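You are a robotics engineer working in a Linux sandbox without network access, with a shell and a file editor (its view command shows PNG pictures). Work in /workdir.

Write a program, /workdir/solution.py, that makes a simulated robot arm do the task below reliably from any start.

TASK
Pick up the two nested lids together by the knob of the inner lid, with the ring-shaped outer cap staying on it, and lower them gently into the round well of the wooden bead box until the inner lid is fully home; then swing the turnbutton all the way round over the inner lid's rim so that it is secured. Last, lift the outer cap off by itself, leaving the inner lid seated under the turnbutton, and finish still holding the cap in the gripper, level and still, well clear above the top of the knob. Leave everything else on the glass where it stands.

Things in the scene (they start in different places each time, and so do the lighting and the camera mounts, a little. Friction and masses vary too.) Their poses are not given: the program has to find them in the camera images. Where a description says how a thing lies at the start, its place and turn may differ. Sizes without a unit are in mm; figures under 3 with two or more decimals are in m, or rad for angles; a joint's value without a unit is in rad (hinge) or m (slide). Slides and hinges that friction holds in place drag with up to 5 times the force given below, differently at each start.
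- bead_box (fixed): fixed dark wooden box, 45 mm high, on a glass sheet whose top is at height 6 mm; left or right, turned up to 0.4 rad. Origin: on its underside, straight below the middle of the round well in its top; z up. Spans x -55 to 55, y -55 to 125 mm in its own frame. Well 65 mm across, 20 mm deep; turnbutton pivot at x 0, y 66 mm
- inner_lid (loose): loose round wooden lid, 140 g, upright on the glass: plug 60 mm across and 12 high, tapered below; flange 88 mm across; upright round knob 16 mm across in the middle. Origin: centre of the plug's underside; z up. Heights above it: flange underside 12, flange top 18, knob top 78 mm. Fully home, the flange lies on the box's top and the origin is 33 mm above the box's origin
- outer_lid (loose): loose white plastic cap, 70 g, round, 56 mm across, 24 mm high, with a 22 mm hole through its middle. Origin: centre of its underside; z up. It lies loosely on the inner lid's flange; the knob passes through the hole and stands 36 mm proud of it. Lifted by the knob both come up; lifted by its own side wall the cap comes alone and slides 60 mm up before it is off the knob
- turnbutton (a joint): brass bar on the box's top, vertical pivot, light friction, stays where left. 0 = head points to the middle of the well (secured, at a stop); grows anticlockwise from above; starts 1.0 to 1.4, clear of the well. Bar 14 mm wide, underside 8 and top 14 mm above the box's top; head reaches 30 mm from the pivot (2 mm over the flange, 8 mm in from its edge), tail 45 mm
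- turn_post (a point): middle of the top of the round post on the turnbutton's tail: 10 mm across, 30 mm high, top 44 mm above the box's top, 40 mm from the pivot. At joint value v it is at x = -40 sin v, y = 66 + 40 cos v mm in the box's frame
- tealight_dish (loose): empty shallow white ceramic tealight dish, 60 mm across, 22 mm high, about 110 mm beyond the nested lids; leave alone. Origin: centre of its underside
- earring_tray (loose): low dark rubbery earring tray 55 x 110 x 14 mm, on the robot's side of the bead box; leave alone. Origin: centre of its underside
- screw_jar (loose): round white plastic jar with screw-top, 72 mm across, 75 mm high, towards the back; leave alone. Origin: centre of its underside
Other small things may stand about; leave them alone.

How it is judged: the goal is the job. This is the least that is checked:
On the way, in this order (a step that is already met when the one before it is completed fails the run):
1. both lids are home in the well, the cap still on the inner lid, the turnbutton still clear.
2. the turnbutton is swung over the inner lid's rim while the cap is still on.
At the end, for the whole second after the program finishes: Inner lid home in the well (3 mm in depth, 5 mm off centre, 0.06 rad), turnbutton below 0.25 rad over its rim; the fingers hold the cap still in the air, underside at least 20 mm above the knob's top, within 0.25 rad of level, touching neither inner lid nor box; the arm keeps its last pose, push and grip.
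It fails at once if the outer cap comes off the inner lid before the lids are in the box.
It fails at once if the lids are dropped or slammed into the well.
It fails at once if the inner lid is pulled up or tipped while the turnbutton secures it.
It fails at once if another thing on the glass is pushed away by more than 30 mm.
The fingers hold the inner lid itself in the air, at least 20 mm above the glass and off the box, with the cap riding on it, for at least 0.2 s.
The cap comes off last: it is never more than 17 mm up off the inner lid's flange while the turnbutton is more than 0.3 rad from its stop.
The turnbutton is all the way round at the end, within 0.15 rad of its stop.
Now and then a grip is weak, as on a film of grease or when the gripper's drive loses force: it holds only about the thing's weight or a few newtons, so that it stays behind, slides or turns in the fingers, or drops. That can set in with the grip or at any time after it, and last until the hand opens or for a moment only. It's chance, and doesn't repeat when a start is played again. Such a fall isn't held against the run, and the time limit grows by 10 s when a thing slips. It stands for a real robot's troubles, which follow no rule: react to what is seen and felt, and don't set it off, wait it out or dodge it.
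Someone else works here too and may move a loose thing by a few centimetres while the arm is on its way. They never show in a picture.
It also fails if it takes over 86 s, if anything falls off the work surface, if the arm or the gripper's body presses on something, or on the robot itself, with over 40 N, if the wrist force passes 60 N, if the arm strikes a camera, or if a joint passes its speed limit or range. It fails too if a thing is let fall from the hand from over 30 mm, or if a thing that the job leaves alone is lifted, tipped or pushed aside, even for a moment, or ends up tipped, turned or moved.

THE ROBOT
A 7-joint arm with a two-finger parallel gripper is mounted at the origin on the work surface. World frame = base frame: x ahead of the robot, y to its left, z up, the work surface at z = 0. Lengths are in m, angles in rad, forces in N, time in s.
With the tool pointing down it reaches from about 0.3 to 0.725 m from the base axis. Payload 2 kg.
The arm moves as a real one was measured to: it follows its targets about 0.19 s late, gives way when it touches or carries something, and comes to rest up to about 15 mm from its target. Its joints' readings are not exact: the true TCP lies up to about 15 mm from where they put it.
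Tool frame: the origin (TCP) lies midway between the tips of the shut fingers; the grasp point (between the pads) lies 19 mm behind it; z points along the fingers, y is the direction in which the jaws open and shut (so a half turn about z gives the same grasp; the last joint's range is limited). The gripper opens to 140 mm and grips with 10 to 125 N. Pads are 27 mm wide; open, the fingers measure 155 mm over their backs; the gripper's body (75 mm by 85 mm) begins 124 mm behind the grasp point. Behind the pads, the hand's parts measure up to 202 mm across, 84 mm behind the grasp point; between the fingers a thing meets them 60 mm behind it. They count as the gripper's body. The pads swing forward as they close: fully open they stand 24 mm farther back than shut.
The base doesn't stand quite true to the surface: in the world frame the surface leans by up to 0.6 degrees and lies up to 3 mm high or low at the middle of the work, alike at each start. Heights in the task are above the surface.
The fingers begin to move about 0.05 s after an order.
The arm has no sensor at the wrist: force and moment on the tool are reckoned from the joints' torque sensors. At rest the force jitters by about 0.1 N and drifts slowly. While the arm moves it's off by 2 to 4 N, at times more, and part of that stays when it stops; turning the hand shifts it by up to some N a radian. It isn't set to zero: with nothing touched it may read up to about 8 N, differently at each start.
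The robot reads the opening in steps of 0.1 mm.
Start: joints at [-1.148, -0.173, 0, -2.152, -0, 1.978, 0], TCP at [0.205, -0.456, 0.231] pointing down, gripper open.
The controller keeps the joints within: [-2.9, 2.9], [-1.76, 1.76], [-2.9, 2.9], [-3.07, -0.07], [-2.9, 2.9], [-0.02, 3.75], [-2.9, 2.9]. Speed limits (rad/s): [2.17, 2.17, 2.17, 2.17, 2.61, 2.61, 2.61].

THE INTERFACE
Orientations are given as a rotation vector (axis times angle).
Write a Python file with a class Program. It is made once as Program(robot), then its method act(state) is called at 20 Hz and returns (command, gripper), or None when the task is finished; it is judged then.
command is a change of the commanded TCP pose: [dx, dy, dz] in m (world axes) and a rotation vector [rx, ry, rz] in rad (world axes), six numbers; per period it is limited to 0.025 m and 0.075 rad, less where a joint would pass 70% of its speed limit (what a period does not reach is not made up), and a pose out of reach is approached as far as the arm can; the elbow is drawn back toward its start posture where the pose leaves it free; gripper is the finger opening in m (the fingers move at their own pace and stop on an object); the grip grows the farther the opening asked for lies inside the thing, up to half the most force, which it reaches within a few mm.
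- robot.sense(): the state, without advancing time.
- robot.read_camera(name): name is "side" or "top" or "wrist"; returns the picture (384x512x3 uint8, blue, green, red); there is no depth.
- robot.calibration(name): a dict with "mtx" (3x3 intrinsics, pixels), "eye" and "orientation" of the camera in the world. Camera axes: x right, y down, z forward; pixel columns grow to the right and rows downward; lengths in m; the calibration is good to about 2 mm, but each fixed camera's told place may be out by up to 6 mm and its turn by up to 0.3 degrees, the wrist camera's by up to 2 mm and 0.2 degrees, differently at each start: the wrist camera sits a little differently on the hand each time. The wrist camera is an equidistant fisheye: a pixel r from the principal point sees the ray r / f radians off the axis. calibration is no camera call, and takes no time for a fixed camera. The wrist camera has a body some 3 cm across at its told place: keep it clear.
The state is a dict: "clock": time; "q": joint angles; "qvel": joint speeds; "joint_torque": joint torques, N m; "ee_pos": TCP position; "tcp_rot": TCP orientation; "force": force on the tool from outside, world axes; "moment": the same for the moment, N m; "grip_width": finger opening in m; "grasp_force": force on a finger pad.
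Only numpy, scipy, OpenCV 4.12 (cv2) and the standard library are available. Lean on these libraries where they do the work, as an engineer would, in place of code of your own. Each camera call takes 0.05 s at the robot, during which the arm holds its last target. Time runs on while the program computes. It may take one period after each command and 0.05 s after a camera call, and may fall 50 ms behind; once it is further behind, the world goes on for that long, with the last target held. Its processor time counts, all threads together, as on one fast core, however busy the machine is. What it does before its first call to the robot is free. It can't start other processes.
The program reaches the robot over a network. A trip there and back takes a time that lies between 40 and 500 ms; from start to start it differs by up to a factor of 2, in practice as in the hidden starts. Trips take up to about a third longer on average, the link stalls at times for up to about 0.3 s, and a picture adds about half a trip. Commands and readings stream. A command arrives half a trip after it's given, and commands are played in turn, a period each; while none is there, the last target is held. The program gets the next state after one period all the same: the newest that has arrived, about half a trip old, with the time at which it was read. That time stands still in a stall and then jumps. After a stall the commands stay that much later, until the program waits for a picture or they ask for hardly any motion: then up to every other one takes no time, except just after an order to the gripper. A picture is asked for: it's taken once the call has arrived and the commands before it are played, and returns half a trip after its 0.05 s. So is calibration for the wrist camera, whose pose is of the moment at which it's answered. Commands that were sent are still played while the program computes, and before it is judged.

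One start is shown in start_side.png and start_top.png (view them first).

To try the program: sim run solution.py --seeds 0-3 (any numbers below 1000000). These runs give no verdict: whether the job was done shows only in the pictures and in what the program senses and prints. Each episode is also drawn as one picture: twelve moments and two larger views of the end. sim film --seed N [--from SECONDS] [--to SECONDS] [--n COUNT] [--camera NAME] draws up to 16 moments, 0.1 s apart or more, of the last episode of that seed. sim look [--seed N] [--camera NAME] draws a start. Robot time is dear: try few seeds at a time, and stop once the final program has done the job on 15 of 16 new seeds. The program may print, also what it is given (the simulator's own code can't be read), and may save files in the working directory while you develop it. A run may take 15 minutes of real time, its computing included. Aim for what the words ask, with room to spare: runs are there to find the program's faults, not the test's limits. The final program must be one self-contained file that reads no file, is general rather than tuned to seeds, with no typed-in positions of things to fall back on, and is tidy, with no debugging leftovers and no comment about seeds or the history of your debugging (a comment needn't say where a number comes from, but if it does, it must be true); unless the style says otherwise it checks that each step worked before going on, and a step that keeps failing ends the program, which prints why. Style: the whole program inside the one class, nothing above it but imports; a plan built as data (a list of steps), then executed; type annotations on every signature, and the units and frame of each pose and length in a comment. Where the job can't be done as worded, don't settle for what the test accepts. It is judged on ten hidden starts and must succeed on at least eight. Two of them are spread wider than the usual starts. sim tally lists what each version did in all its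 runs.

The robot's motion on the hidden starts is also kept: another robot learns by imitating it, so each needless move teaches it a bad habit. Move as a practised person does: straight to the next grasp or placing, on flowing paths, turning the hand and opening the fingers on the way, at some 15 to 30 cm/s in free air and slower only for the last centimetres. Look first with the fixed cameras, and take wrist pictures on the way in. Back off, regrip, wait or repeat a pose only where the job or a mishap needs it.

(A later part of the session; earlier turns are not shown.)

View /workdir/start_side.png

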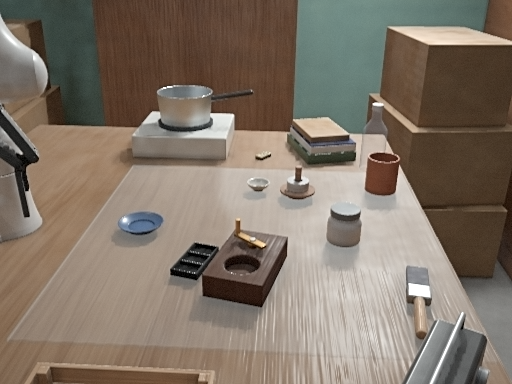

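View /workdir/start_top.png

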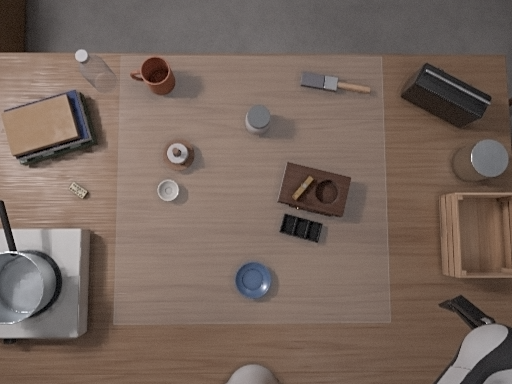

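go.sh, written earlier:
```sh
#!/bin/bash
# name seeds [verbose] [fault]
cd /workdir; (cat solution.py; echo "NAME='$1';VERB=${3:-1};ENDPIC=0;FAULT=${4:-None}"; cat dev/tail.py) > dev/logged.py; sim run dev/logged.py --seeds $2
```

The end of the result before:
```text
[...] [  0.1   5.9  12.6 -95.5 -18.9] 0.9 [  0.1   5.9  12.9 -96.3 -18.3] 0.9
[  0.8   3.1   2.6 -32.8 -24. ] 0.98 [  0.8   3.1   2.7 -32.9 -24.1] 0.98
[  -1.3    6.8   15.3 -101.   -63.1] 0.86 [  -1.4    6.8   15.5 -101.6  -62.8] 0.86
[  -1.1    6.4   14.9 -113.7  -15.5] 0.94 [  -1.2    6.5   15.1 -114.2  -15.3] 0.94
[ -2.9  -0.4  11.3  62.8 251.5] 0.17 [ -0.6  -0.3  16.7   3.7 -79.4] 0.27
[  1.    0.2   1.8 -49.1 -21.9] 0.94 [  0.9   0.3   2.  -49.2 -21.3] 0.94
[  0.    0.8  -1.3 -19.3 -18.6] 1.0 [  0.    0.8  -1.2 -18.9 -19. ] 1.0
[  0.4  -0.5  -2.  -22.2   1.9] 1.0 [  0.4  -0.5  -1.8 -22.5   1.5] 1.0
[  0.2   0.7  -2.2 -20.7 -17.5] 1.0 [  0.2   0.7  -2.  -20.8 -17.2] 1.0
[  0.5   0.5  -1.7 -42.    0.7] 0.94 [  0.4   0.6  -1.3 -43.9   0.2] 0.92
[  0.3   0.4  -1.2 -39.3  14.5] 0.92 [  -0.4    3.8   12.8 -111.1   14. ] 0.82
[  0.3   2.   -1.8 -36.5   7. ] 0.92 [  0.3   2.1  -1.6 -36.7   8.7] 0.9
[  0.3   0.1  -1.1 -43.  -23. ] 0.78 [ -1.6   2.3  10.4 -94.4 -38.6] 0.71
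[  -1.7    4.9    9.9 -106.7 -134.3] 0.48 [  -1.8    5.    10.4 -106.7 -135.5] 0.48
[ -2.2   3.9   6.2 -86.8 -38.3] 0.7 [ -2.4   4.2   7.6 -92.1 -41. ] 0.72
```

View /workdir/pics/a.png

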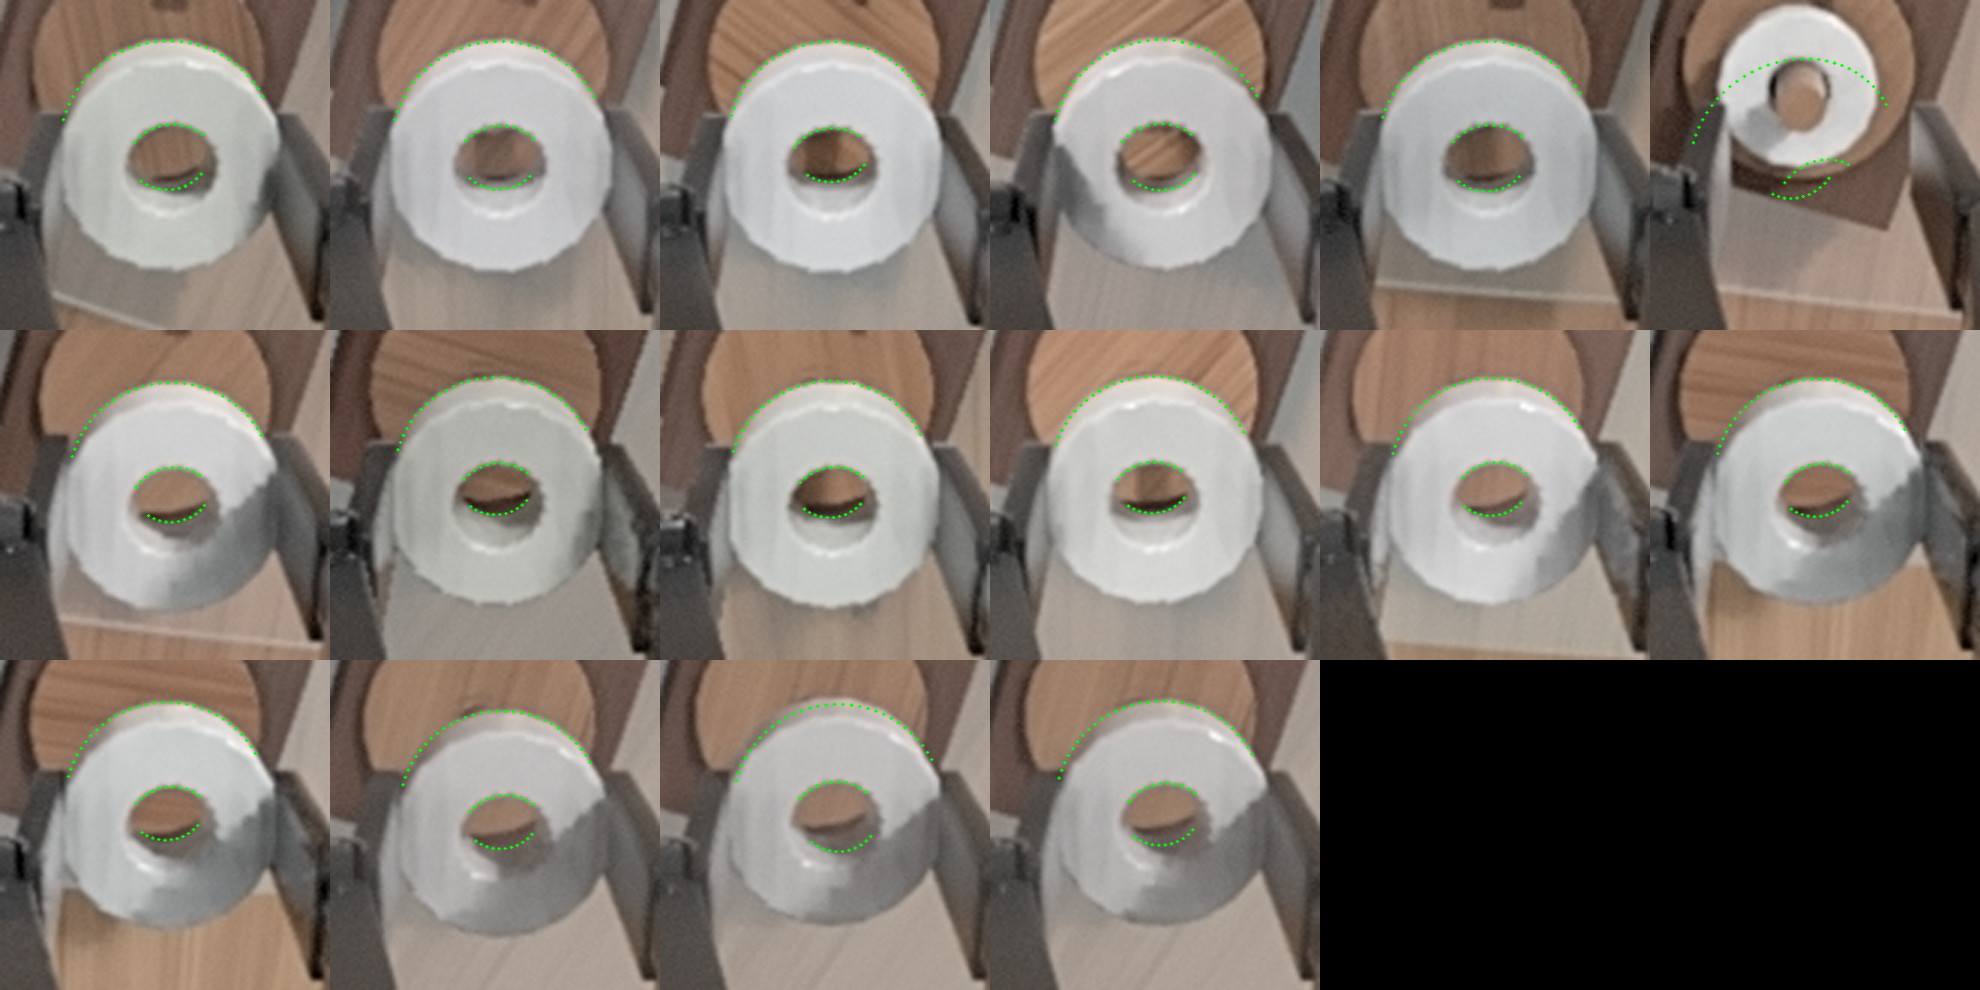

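```bash
cd /workdir; PYTHONPATH=dev python3 - <<'E'
from ed import *
e=Ed('solution.py');rep=e.rep;between=e.between
between("        toward = eye[:2]","        middle = self.UP * np.mean","""        foot, _ = self._outline(eye, self.CAP_R - self.CAP_FLATS, self.CAP_Z, 80)
        hole = self._circle(self.HOLE_R, self.CAP_Z[1], 40)
        hole = hole[hole[:, 0, :2] @ eye[:2] > 0.5 * self.HOLE_R * np.linalg.norm(eye[:2])]
        edges, contrast, _ = self._join([(foot, (0.3, -1.3), 0), (hole, (-0.5, 1.0), 0)])
""")
rep("np.array([0.002, 0.002, 0.01, 0.08, 0.08])","np.array([0.0004, 0.0004, 0.01, 0.05, 0.05])")
rep("so this uses its near side and the view through it.","so this uses the near rims of wall and hole.")
rep("slid > 0.007 or tilt > 0.15","slid > 0.008 or tilt > 0.17")
e.save()
E
cd dev; python3 t4.py
```

```text
[  0.5   0.5 -12.1  21.   -1. ] 0.93 [  0.4   0.5 -11.8  20.   -1.5] 0.88
[  0.5   0.3 -11.1  24.8 -14.9] 0.91 [  0.4   0.4 -10.9  23.2 -13.3] 0.91
[  0.8   0.3  -9.   23.1 -11.7] 0.88 [  0.8   0.4  -8.7  22.  -12.5] 0.88
[  0.5   0.4 -13.2  26.   -6.5] 0.93 [  0.5   0.4 -13.   24.9  -6.7] 0.93
[  0.1   0.3 -11.8  19.5   6.3] 1.0 [  0.1   0.4 -11.5  18.2   6.4] 1.0
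[ 0.  -0.1 15.6  3.7 18.7] 0.13 [ 0.  -0.  16.1 -1.3 12.5] 0.14
[  0.8   0.2   1.7 -46.9 -20.3] 0.95 [  0.8   0.2   1.9 -47.5 -20.5] 0.95
[  0.3   0.3  -3.4  -8.  -16. ] 1.0 [  0.2   0.3  -3.2  -8.6 -16.3] 1.0
[  0.3  -0.    0.2 -34.6  -0.6] 1.0 [  0.3   0.    0.4 -35.6  -0.4] 1.0
[  0.2   0.2  -4.3 -11.  -19.5] 1.0 [  0.2   0.2  -4.1 -12.  -19.5] 1.0
[  0.5   0.2  -3.1 -34.2  -3.7] 0.93 [  0.5   0.2  -2.9 -34.7  -3.8] 0.93
[  0.3   0.1  -2.4 -32.5   7.2] 0.95 [  0.3   0.1  -2.2 -33.3   7.3] 0.95
[ 0.6  0.2 -9.3  1.8  1.9] 0.93 [ 0.6  0.3 -9.1  0.5  0.8] 0.93
[  0.3   0.1  -0.7 -42.4 -24.2] 0.85 [  0.2   0.2  -0.5 -43.1 -24.7] 0.85
[  0.7   0.8 -14.3  26.9 -10.7] 0.84 [  0.7   0.8 -14.   25.6 -11.5] 0.84
[  0.5   0.6 -11.7  -0.9 -17.3] 0.84 [  0.5   0.6 -11.5  -2.1 -17.9] 0.84
```

```bash
cd /workdir; PYTHONPATH=dev python3 - <<'E'
from ed import *
e=Ed('solution.py');rep=e.rep;between=e.between
rep("0.0004, 0.0004, 0.01, 0.05, 0.05","0.0006, 0.0006, 0.006, 0.04, 0.04")
rep("slid > 0.008 or tilt > 0.17","slid > 0.011 or tilt > 0.15")
rep("CAP_CLEARANCE = 0.040 ","CAP_CLEARANCE = 0.044 ")
e.save()
e=Ed('dev/tail.py')
e.rep("    def act(s,st):","""    def _fit_held_cap(s,v,o):
        r=super()._fit_held_cap(v,o);m=s.pics[-1]['M'][-1];print('   cap',np.round((m[1]-np.r_[o,0,0])*1e3,1),round(m[2],2),'clear mm %.0f'%(1e3*(m[1][2]+.018-s.lid[2]-.078)));return r
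    def act(s,st):""")
e.rep("if VERB else 0","if VERB==1 or (VERB==2 and n in('reach lids','find lids','reach cap')) else 0")
e.save()
E
dev/go.sh r3 14-21 2 | grep -v -e drawn -e printed; cd dev; python3 show.py r3
```

```text
seed 14: ran (19.38 s, 0.25 s of it while the program computed)
  peaks (forces smoothed over 0.04 s; joint_speed as a share of its limit): {'wrist_N': 6.07, 'joint_speed': 0.41}
      4.6 reach lids lid [655.4, 300.1, 8.8, 0.0, 0.0, 0.5, -0.1] box [620.3, -251.4, 55.1, -0.5, -0.0, 291.5, 1020.8] w 70.0 f 0 [-1.6  1.  -2.1]
     15.2 reach cap  lid [617.1, -257.2, 45.5, -2.9, -17.9, 0.4, 0.1] box [616.6, -256.4, 58.8, 5.4, -2.1, 274.4, -0.5] w 90.0 f 0 [-1.1 -1.3 -1.8]
       cap [  0.1   0.3  -2.8 -10.1 -16.8] 1.0 clear mm 42
    Done: lid seated and secured, cap held above the knob.
seed 15: ran (23.46 s, 0.22 s of it while the program computed)
  peaks (forces smoothed over 0.04 s; joint_speed as a share of its limit): {'wrist_N': 5.47, 'joint_speed': 0.33}
      3.1 reach lids lid [584.9, -161.6, 10.4, 0.0, 0.0, 0.3, 0.0] box [499.5, 164.9, 56.1, -0.1, 0.1, -362.1, 1310.9] w 70.0 f 0 [ 0.4  3.2 -1.9]
     13.4 reach cap  lid [503.6, 169.7, 44.1, 0.1, 6.5, 1.2, -0.4] box [503.4, 171.4, 56.8, -2.1, 8.0, -376.2, 1.4] w 90.0 f 0 [-1.1 -1.3  0.3]
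       cap [  0.8  -0.1  -1.2 -34.  -10.4] 0.88 clear mm 45
    16.2 s, lift cap: the cap is held badly: slid 1 mm, tilted 0.04 rad
     19.4 reach cap  lid [503.8, 169.5, 43.8, -13.2, 4.8, 2.5, 1.2] box [503.5, 171.5, 56.5, -1.5, 9.1, -376.0, -0.2] w 90.0 f 0 [-1.3 -0.3 -0.4]
       cap [  0.8   0.1  -2.8 -27.9 -10.3] 0.88 clear mm 43
    Done: lid seated and secured, cap held above the knob.
seed 16: ran (18.4 s, 0.23 s of it while the program computed)
  peaks (forces smoothed over 0.04 s; joint_speed as a share of its limit): {'wrist_N': 6.15, 'joint_speed': 0.33}
      3.9 reach lids lid [492.9, 194.8, 8.9, 0.0, 0.0, 0.4, -0.1] box [626.3, -303.1, 54.5, -0.5, 0.1, -123.6, 1159.5] w 70.0 f 0 [-1.3  2.  -1.6]
     14.3 reach cap  lid [626.1, -308.6, 47.2, -3.5, -11.8, 0.6, -0.1] box [625.6, -308.6, 59.9, 1.6, -5.7, -136.4, 0.1] w 90.0 f 0 [-2.7 -0.6 -1.1]
       cap [  0.3   0.1  -2.8 -26.2 -20.8] 0.9 clear mm 42
    Done: lid seated and secured, cap held above the knob.
seed 17: ran (17.95 s, 0.21 s of it while the program computed)
  peaks (forces smoothed over 0.04 s; joint_speed as a share of its limit): {'wrist_N': 5.74, 'joint_speed': 0.28}
      3.2 reach lids lid [492.0, -99.5, 9.8, 0.0, 0.0, -0.0, 0.1] box [512.3, 178.2, 55.5, 0.1, -0.0, -106.0, 1329.4] w 70.0 f 0 [ 0.3  2.4 -1.6]
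     13.5 reach cap  lid [513.7, 184.5, 44.4, -11.6, -4.9, 0.3, -0.2] box [513.0, 186.1, 57.3, 1.2, -2.2, -117.6, -0.4] w 90.0 f 0 [-0.9 -1.7 -0.9]
       cap [ -0.2   0.2  -2.7 -18.6 -17.4] 1.0 clear mm 43
    Done: lid seated and secured, cap held above the knob.
seed 18: ran (19.63 s, 0.21 s of it while the program computed)
  peaks (forces smoothed over 0.04 s; joint_speed as a share of its limit): {'wrist_N': 5.95, 'joint_speed': 0.4}
      4.7 reach lids lid [518.5, 310.4, 10.0, 0.0, 0.0, 0.4, 0.1] box [675.0, -209.1, 54.6, -0.2, -0.0, -335.7, 1049.3] w 70.0 f 0 [-3.1  3.5 -1.2]
     15.4 reach cap  lid [673.8, -215.7, 47.8, -1.9, -2.0, 0.0, -0.2] box [674.3, -215.0, 59.7, 3.3, -1.4, -350.2, -1.3] w 90.0 f 0 [-2.7 -0.9 -0.2]
       cap [  0.3   0.1  -1.3 -31.5  -0.1] 1.0 clear mm 44
    Done: lid seated and secured, cap held above the knob.
seed 19: ran (18.02 s, 0.26 s of it while the program computed)
  peaks (forces smoothed over 0.04 s; joint_speed as a share of its limit): {'wrist_N': 5.87, 'joint_speed': 0.34}
      4.0 reach lids lid [631.9, 155.5, 8.3, 0.0, 0.0, 0.1, 0.6] box [603.4, -152.7, 52.4, 0.0, -0.1, -347.5, 1214.3] w 70.0 f 0 [-2.6  3.1 -1.9]
     13.9 reach cap  lid [601.0, -155.1, 44.6, -16.5, 13.6, 0.6, -0.1] box [602.1, -153.8, 57.0, -7.1, 14.1, -365.3, 0.2] w 90.0 f 0 [-1.6 -1.4 -0.5]
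       cap [  0.7   0.3  -2.9 -29.7   9.7] 1.0 clear mm 42
    Done: lid seated and secured, cap held above the knob.
seed 20: ran (17.92 s, 0.23 s of it while the program computed)
  peaks (forces smoothed over 0.04 s; joint_speed as a share of its limit): {'wrist_N': 6.71, 'joint_speed': 0.31}
      3.8 reach lids lid [481.4, 180.0, 8.5, 0.0, 0.0, 0.3, 0.1] box [564.0, -167.9, 54.7, -0.7, 0.1, 20.6, 1246.8] w 70.0 f 0 [-1.1  2.1 -1.6]
     13.8 reach cap  lid [562.8, -171.6, 45.7, -4.5, -7.1, 1.0, 0.1] box [562.9, -170.3, 58.1, 0.2, -2.2, 6.6, -1.8] w 90.0 f 0 [-2.5 -1.2 -1.2]
       cap [  0.3   0.2  -2.3 -22.7 -18.8] 0.98 clear mm 43
    Done: lid seated and secured, cap held above the knob.
seed 21: ran (17.34 s, 0.22 s of it while the program computed)
  peaks (forces smoothed over 0.04 s; joint_speed as a share of its limit): {'wrist_N': 6.05, 'joint_speed': 0.33}
      3.2 reach lids lid [479.5, -84.8, 8.7, 0.0, 0.0, 0.0, 0.3] box [583.4, 152.6, 55.5, 0.0, -0.1, -329.2, 1186.6] w 70.0 f 0 [ 0.2  2.4 -1.6]
     13.1 reach cap  lid [584.7, 156.4, 44.8, -18.1, -2.7, 0.1, -0.3] box [584.3, 158.4, 57.0, -7.3, -0.4, -339.9, -2.7] w 90.0 f 0 [-0.9 -1.5 -0.3]
       cap [  0.1   0.2  -3.7 -28.1  -6.6] 1.0 clear mm 42
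    Done: lid seated and secured, cap held above the knob.
8 run
```

```bash
cd /workdir/dev; cat > stat.py <<'E'
from common import *
import sys
for f in [f for a in sys.argv[1].split(',') for f in sorted(glob.glob('../d/%s_*'%a))]:
    log,pics=pickle.load(open(f,'rb'));tag=np.array([l[6] for l in log]);ee=np.array([l[0]['ee_pos'] for l in log]);ref=np.array([l[4] for l in log]);t=np.array([l[0]['clock'] for l in log]);gf=np.array([l[0]['grasp_force'] for l in log]);w=np.array([l[0]['grip_width'] for l in log])
    o='end %.1f '%t[-1]
    i=np.where(tag=='lift cap')[0]
    if len(i):
        i=i[:np.r_[np.where(np.diff(i)>1)[0]+1,len(i)][0]];k=i[(ee[i,2]>ee[i[0],2]+.004)&(ee[i,2]<ee[i[0],2]+.06)]
        if len(k): o+='lift dev %.1f '%(1e3*np.linalg.norm(ee[k,:2]-ref[i[-1],:2],axis=1).max())
    i=np.where(tag=='seat')[0]
    if len(i):
        k=i[ee[i,2]<ee[i[-1],2]+.013][:-1];o+='seat dev %.1f vmax %.3f'%(1e3*np.linalg.norm(ee[k,:2]-ref[i[-1],:2],axis=1).max(),(-(ee[k+1,2]-ee[k,2])/np.maximum(t[k+1]-t[k],.05)).max())
    o+=' q7 %.2f'%max(l[0]['q'][6] for l in log)
    print(f[-14:],o)
    h=np.isin(tag,['carry','seat','lift cap','put cap back']);b=np.where(h&(gf<40))[0]
    if len(b): print('    weak',[(round(float(t[j]),2),str(tag[j])[:4],round(float(gf[j])),round(float(w[j])*1e3,1)) for j in range(b[0]-2,min(b[-1]+3,b[0]+12,len(t)))])
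E
mv stat.py st.py; python3 st.py pair,r2,r3
```

View /workdir/pics/b.png

```text
0501545961.pkl end 16.2 lift dev 1.4 seat dev 1.2 vmax 0.026 q7 1.25
2514692761.pkl end 16.9 lift dev 1.3 seat dev 1.2 vmax 0.026 q7 1.94
    weak [(5.5, 'carr', 61, 12.8), (5.55, 'carr', 60, 12.8), (5.6, 'carr', 21, 14.7), (5.65, 'carr', 50, 12.8), (5.7, 'carr', 61, 12.2)]
8079238989.pkl end 17.5 lift dev 1.7 seat dev 1.1 vmax 0.026 q7 2.01
5338776410.pkl end 16.2 lift dev 1.7 seat dev 1.3 vmax 0.026 q7 1.74
9248321067.pkl end 17.7 lift dev 2.7 seat dev 0.7 vmax 0.026 q7 1.83
1269142997.pkl end 22.2 lift dev 1.6 seat dev 0.6 vmax 0.026 q7 1.69
0435685867.pkl end 15.2 lift dev 1.7 seat dev 1.4 vmax 0.029 q7 1.70
    weak [(3.83, 'grip', 0, 25.5), (3.88, 'grip', 0, 17.0), (3.93, 'carr', 28, 14.3), (3.98, 'carr', 62, 12.7), (4.03, 'carr', 61, 12.7)]
1173795063.pkl end 15.7 lift dev 0.9 seat dev 1.3 vmax 0.026 q7 2.04
    weak [(13.8, 'grip', 0, 58.3), (13.85, 'grip', 5, 55.2), (13.9, 'lift', 39, 53.0), (13.95, 'lift', 63, 51.8), (14.0, 'lift', 63, 51.8)]
6190739184.pkl end 22.0 lift dev 1.0 seat dev 1.5 vmax 0.027 q7 1.87
2431458866.pkl end 18.2 lift dev 2.2 seat dev 1.3 vmax 0.033 q7 1.99
8331584434.pkl end 23.8 lift dev 2.4 seat dev 1.7 vmax 0.042 q7 1.98
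9035571622.pkl end 31.8 lift dev 1.1 seat dev 1.4 vmax 0.048 q7 1.49
    weak [(27.18, 'lift', 63, 51.4), (27.23, 'lift', 48, 52.3), (27.27, 'lift', 8, 54.3), (27.32, 'lift', 2, 54.5), (27.38, 'lift', 2, 54.5), (27.43, 'lift', 2, 54.5), (27.48, 'lift', 2, 54.5), (27.52, 'lift', 2, 54.5), (27.57, 'lift', 2, 54.5), (27.62, 'lift', 1, 54.5), (27.68, 'lift', 1, 54.5), (27.73, 'lift', 1, 54.5), (27.77, 'lift', 0, 48.9), (27.82, 'lift', 0, 48.1)]
2432199307.pkl end 16.1 lift dev 0.8 seat dev 0.9 vmax 0.025 q7 1.91
2533885331.pkl end 16.8 lift dev 1.1 seat dev 1.2 vmax 0.035 q7 1.86
    weak [(4.96, 'grip', 0, 25.5), (5.01, 'grip', 0, 17.0), (5.06, 'carr', 27, 14.3), (5.11, 'carr', 62, 12.7), (5.16, 'carr', 61, 12.7), (5.21, 'carr', 61, 12.7), (5.26, 'carr', 61, 12.7), (5.31, 'carr', 61, 12.7), (5.36, 'carr', 61, 12.7), (5.41, 'carr', 61, 12.7), (5.46, 'carr', 61, 12.7), (5.51, 'carr', 61, 12.7), (5.56, 'carr', 61, 12.7), (5.61, 'carr', 61, 12.7)]
5502529624.pkl end 17.7 lift dev 1.0 seat dev 0.9 vmax 0.034 q7 1.53
6885192299.pkl end 21.9 lift dev 1.0 seat dev 1.3 vmax 0.043 q7 2.12
    weak [(4.43, 'carr', 61, 12.7), (4.48, 'carr', 61, 12.7), (4.53, 'carr', 32, 14.0), (4.58, 'carr', 6, 15.5), (4.63, 'carr', 4, 15.6), (4.68, 'carr', 61, 12.4), (4.73, 'carr', 61, 12.4), (4.78, 'carr', 61, 12.4), (4.83, 'carr', 61, 12.4), (4.88, 'carr', 61, 12.4), (4.93, 'carr', 61, 12.4), (4.98, 'carr', 61, 12.4), (5.03, 'carr', 61, 12.4), (5.08, 'carr', 61, 12.4)]
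3536838323.pkl end 16.4 lift dev 1.4 seat dev 1.6 vmax 0.036 q7 1.97
    weak [(14.43, 'grip', 0, 61.0), (14.49, 'grip', 1, 56.8), (14.54, 'lift', 31, 54.4), (14.59, 'lift', 62, 52.7), (14.63, 'lift', 62, 52.6)]
3606913499.pkl end 16.3 lift dev 1.5 seat dev 0.8 vmax 0.026 q7 1.67
    weak [(4.87, 'grip', 0, 25.5), (4.92, 'grip', 0, 17.0), (4.97, 'carr', 28, 14.3), (5.02, 'carr', 62, 12.7), (5.07, 'carr', 61, 12.7), (5.12, 'carr', 61, 12.7), (5.17, 'carr', 61, 12.7), (5.22, 'carr', 61, 12.7), (5.27, 'carr', 61, 12.7), (5.32, 'carr', 61, 12.7), (5.37, 'carr', 61, 12.7), (5.42, 'carr', 61, 12.7), (5.47, 'carr', 61, 12.7), (5.52, 'carr', 61, 12.7)]
5199232734.pkl end 17.9 lift dev 1.1 seat dev 1.0 vmax 0.028 q7 2.30
    weak [(5.8, 'grip', 0, 25.5), (5.85, 'grip', 0, 17.0), (5.9, 'carr', 27, 14.3), (5.95, 'carr', 62, 12.5), (6.0, 'carr', 61, 12.5), (6.05, 'carr', 61, 12.5), (6.1, 'carr', 61, 12.5), (6.15, 'carr', 61, 12.5), (6.2, 'carr', 61, 12.5), (6.24, 'carr', 61, 12.5), (6.3, 'carr', 61, 12.5), (6.35, 'carr', 61, 12.5), (6.4, 'carr', 61, 12.5), (6.45, 'carr', 61, 12.5)]
3854537742.pkl end 15.7 lift dev 0.6 seat dev 1.1 vmax 0.027 q7 2.01
    weak [(4.29, 'grip', 0, 25.5), (4.34, 'grip', 0, 17.0), (4.39, 'carr', 28, 14.3), (4.44, 'carr', 61, 12.8), (4.49, 'carr', 61, 12.7), (4.54, 'carr', 61, 12.7), (4.59, 'carr', 61, 12.7), (4.64, 'carr', 61, 12.7), (4.69, 'carr', 61, 12.7), (4.74, 'carr', 61, 12.7), (4.79, 'carr', 61, 12.7), (4.84, 'carr', 61, 12.7), (4.89, 'carr', 61, 12.7), (4.94, 'carr', 61, 12.7)]
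```

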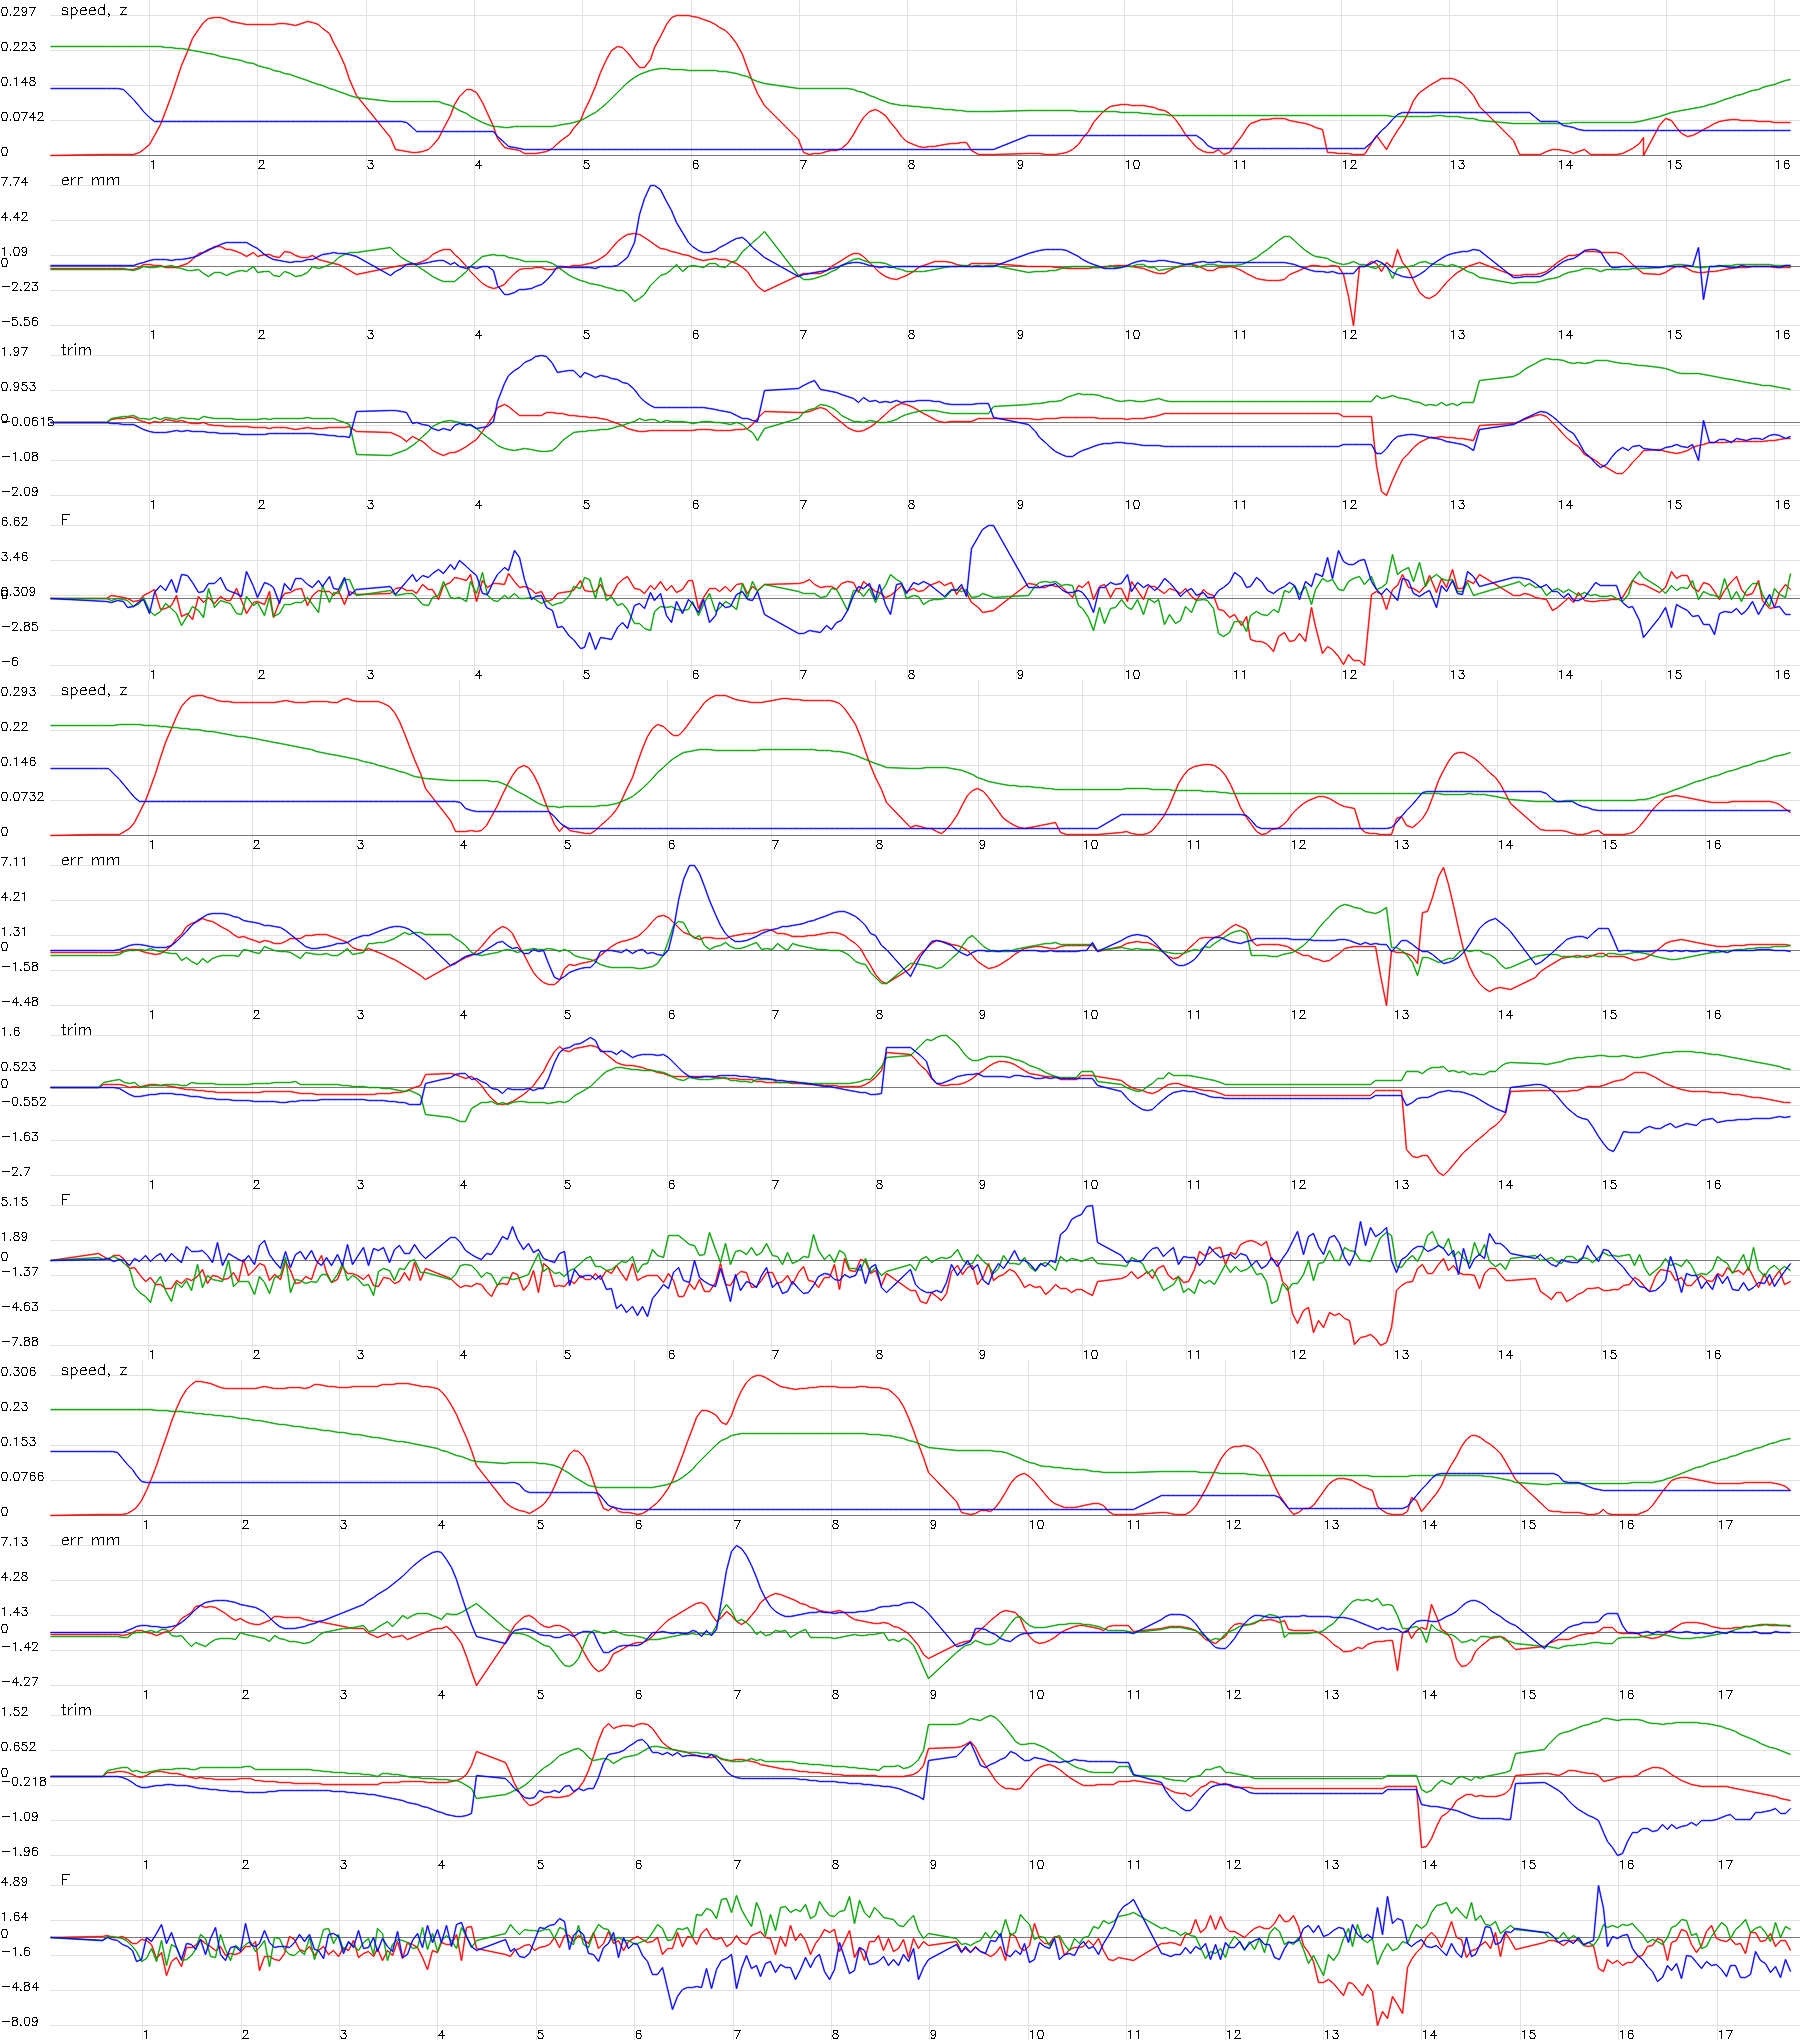

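```bash
cd /workdir; f(){ dev/go.sh $1 $2 2 "$3" | grep -v -e drawn -e printed -e '^[0-9]* run'; }; f fa 21 "('carry',8,6)"; f fa 19 "('carry',22,6)"; f fa 17 "('carry',29,6)"; f fa 20 "('carry',34,6)"; f fa 21 "('carry',40,6)"; f mv 22-24 None; cd dev; python3 - <<'E'
import re
s=open('show.py').read().replace("for p in pics[1:]:","for p in pics[1:6]:").replace("c=(265,185),h=110,k=2","c=(265,190),h=180,k=1");open('show2.py','w').write(s)
E
python3 show2.py fa,mv
```

View /workdir/pics/a.png

```text
seed 21: ran (22.92 s, 0.22 s of it while the program computed)
  peaks (forces smoothed over 0.04 s; joint_speed as a share of its limit): {'wrist_N': 5.99, 'joint_speed': 0.33}
      3.2 reach lids lid [479.5, -84.8, 8.7, 0.0, 0.0, 0.0, 0.3] box [583.4, 152.6, 55.5, 0.0, -0.1, -329.2, 1186.6] w 70.0 f 0 [ 0.2  2.4 -1.6]
    5.3 s, carry: it slipped out of the fingers
      7.5 find lids  lid [485.0, -91.1, 9.0, 14.8, 2.6, 2.6, -0.6] box [583.4, 152.6, 55.5, 0.0, -0.1, -329.2, 1186.6] w 140.0 f 0 [-0.  -1.1  0.1]
      8.7 reach lids lid [486.6, -89.8, 9.6, 9.1, -4.5, 2.7, -0.9] box [583.4, 152.6, 55.5, 0.0, -0.1, -329.2, 1186.6] w 70.0 f 0 [-0.6 -0.1 -2.5]
     18.7 reach cap  lid [584.3, 156.6, 44.8, -10.4, -1.7, 2.0, -1.7] box [584.0, 158.4, 56.9, -6.7, -0.1, -339.7, -2.7] w 90.0 f 0 [-1.1 -1.3 -0.1]
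       cap [  0.1   0.1  -3.5 -28.3  -0.2] 1.0 clear mm 42
    Done: lid seated and secured, cap held above the knob.
seed 19: ran (23.47 s, 0.21 s of it while the program computed)
  peaks (forces smoothed over 0.04 s; joint_speed as a share of its limit): {'wrist_N': 5.85, 'joint_speed': 0.34}
      4.0 reach lids lid [631.9, 155.6, 8.4, 0.0, 0.0, 0.1, 0.6] box [603.5, -152.6, 52.5, 0.0, -0.1, -347.5, 1214.3] w 70.0 f 0 [-2.5  3.  -2. ]
    6.8 s, carry: it slipped out of the fingers
      8.6 find lids  lid [625.4, 39.4, 9.9, -7.5, 11.7, -1.6, -2.1] box [603.5, -152.6, 52.5, 0.0, -0.1, -347.5, 1214.3] w 140.0 f 0 [-0.   2.   0.9]
      9.8 reach lids lid [626.5, 41.4, 8.1, -2.5, -4.5, -1.3, -2.1] box [603.5, -152.6, 52.5, 0.0, -0.1, -347.5, 1214.3] w 70.0 f 0 [-0.7  2.1 -2.7]
     19.4 reach cap  lid [601.0, -155.4, 44.5, -8.5, 10.2, -1.4, -2.5] box [602.0, -153.8, 57.0, -7.3, 13.8, -365.4, 0.1] w 90.0 f 0 [-1.3 -1.3 -0.5]
       cap [  0.3   0.1  -2.4 -34.9   5.8] 1.0 clear mm 43
    Done: lid seated and secured, cap held above the knob.
seed 17: ran (24.04 s, 0.23 s of it while the program computed)
  peaks (forces smoothed over 0.04 s; joint_speed as a share of its limit): {'wrist_N': 5.72, 'joint_speed': 0.28}
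      3.2 reach lids lid [491.8, -99.7, 9.9, 0.0, 0.0, 0.0, 0.2] box [512.0, 178.1, 55.5, 0.1, -0.0, -106.0, 1329.4] w 70.0 f 0 [ 0.2  2.4 -1.6]
    6.5 s, carry: it slipped out of the fingers
      8.4 find lids  lid [501.5, 52.0, 9.2, -12.9, 0.7, -2.1, 1.0] box [512.0, 178.1, 55.5, 0.1, -0.0, -106.0, 1329.4] w 140.0 f 0 [-1.6 -2.5  2.2]
      9.8 reach lids lid [503.0, 52.9, 10.5, 0.4, -1.6, -2.1, 1.5] box [512.0, 178.1, 55.5, 0.1, -0.0, -106.0, 1329.4] w 70.0 f 0 [-0.4 -1.2 -2.4]
     19.7 reach cap  lid [514.0, 184.6, 44.7, -17.0, -8.1, -1.7, 0.9] box [513.4, 186.2, 57.6, -1.7, -4.0, -117.7, 1.4] w 90.0 f 0 [-0.8 -1.4 -0.8]
       cap [ -0.1   0.1  -2.1 -22.1 -18.2] 1.0 clear mm 44
    Done: lid seated and secured, cap held above the knob.
seed 20: ran (23.42 s, 0.35 s of it while the program computed)
  peaks (forces smoothed over 0.04 s; joint_speed as a share of its limit): {'wrist_N': 7.31, 'joint_speed': 0.32}
      3.8 reach lids lid [481.5, 180.0, 8.4, 0.0, 0.0, 0.3, 0.1] box [564.1, -167.9, 54.6, -0.7, 0.1, 20.6, 1246.8] w 70.0 f 0 [-1.1  2.1 -1.6]
    7.1 s, carry: it slipped out of the fingers
      8.8 find lids  lid [555.8, -74.9, 61.2, -194.9, 250.1, 3.4, 1.2] box [564.1, -167.9, 54.6, -0.7, 0.1, 20.6, 1246.8] w 140.0 f 0 [-0.1 -0.4  3. ]
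     10.1 reach lids lid [555.2, -77.6, 69.7, -279.8, 199.5, 4.6, 2.3] box [564.1, -167.9, 54.6, -0.7, 0.1, 20.6, 1246.8] w 70.0 f 0 [-0.1  2.7 -0. ]
     19.3 reach cap  lid [566.6, -169.7, 45.8, -8.4, -6.8, 3.0, 1.0] box [564.8, -169.4, 58.1, 1.8, 0.9, 6.0, 0.8] w 90.0 f 0 [-2.8 -1.3 -1.1]
       cap [  2.2   1.   -1.1 -31.  -20.5] 0.93 clear mm 44
    Done: lid seated and secured, cap held above the knob.
seed 21: ran (18.82 s, 0.24 s of it while the program computed)
  peaks (forces smoothed over 0.04 s; joint_speed as a share of its limit): {'wrist_N': 5.56, 'joint_speed': 0.33}
      3.2 reach lids lid [479.6, -84.5, 8.7, 0.0, 0.0, 0.0, 0.3] box [583.4, 152.9, 55.5, 0.0, -0.1, -329.2, 1186.6] w 70.0 f 0 [ 0.2  2.4 -1.6]
    7.1 s, seat: it slipped out of the fingers
      8.8 find lids  lid [581.9, 154.3, 45.1, 10.4, -13.7, -2.6, -1.0] box [584.1, 156.9, 56.3, -3.2, -0.8, -341.7, 1186.5] w 140.0 f 0 [-0.6 -1.2  3.2]
      9.9 reach lids lid [581.7, 154.7, 45.2, -15.9, -7.6, -2.7, -1.7] box [581.9, 156.2, 56.7, -2.4, -1.6, -341.7, 1186.4] w 70.0 f 0 [-1.1  1.6 -2.2]
     14.6 reach cap  lid [581.3, 156.8, 44.6, -17.6, -4.4, -2.7, -1.9] box [581.5, 158.6, 57.0, -5.8, -1.4, -340.1, -3.9] w 90.0 f 0 [-1.  -1.5  0.1]
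       cap [ -2.3   0.   -6.  -18.4  -4.2] 1.0 clear mm 39
    Done: lid seated and secured, cap held above the knob.
seed 22: ran (20.11 s, 0.23 s of it while the program computed)
  peaks (forces smoothed over 0.04 s; joint_speed as a share of its limit): {'wrist_N': 5.95, 'joint_speed': 0.3}
      5.4 reach lids lid [635.9, 149.2, 8.6, -2.6, 4.0, -0.3, 0.1] box [509.8, -232.5, 53.7, -0.4, -0.0, 117.0, 1164.7] w 70.0 f 0 [-1.1 -0.5  0.1]
     15.8 reach cap  lid [519.6, -236.3, 44.8, -14.1, -6.6, -0.2, -0.5] box [519.5, -234.4, 57.1, -2.2, 4.7, 112.7, 2.4] w 90.0 f 0 [-1.2 -1.  -1.8]
       cap [  0.1   0.1  -0.8 -24.6 -17.7] 1.0 clear mm 45
    Done: lid seated and secured, cap held above the knob.
seed 23: ran (18.12 s, 0.21 s of it while the program computed)
  peaks (forces smoothed over 0.04 s; joint_speed as a share of its limit): {'wrist_N': 5.55, 'joint_speed': 0.31}
      4.3 reach lids lid [655.8, -80.9, 11.5, -5.9, 1.1, -0.0, 0.2] box [642.8, 182.6, 57.0, 0.1, -0.3, -312.5, 1007.4] w 70.0 f 0 [-1.3  4.   0.7]
     14.0 reach cap  lid [650.8, 185.2, 45.9, -12.5, 1.9, 0.0, -0.2] box [650.7, 187.3, 58.1, -7.5, -0.9, -323.2, 2.0] w 90.0 f 0 [-0.3 -1.7 -0.5]
       cap [  0.2   0.2  -2.8 -21.7 -15.2] 0.95 clear mm 43
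    Done: lid seated and secured, cap held above the knob.
seed 24: ran (19.82 s, 0.26 s of it while the program computed)
  peaks (forces smoothed over 0.04 s; joint_speed as a share of its limit): {'wrist_N': 5.26, 'joint_speed': 0.33}
      5.3 reach lids lid [658.3, 223.8, 8.2, 1.2, -9.6, 0.1, 0.5] box [627.1, -202.0, 53.2, -0.1, -0.1, 8.8, 1271.9] w 70.0 f 0 [-0.3 -3.8 -1.7]
     15.7 reach cap  lid [638.3, -215.6, 45.5, -24.3, 4.3, 0.9, 0.2] box [638.7, -213.6, 57.0, -16.1, 10.5, -7.7, -2.0] w 90.0 f 0 [-2.8 -1.3 -0.8]
       cap [  0.5   0.3  -3.  -45.2   0.2] 1.0 clear mm 43
    Done: lid seated and secured, cap held above the knob.
```

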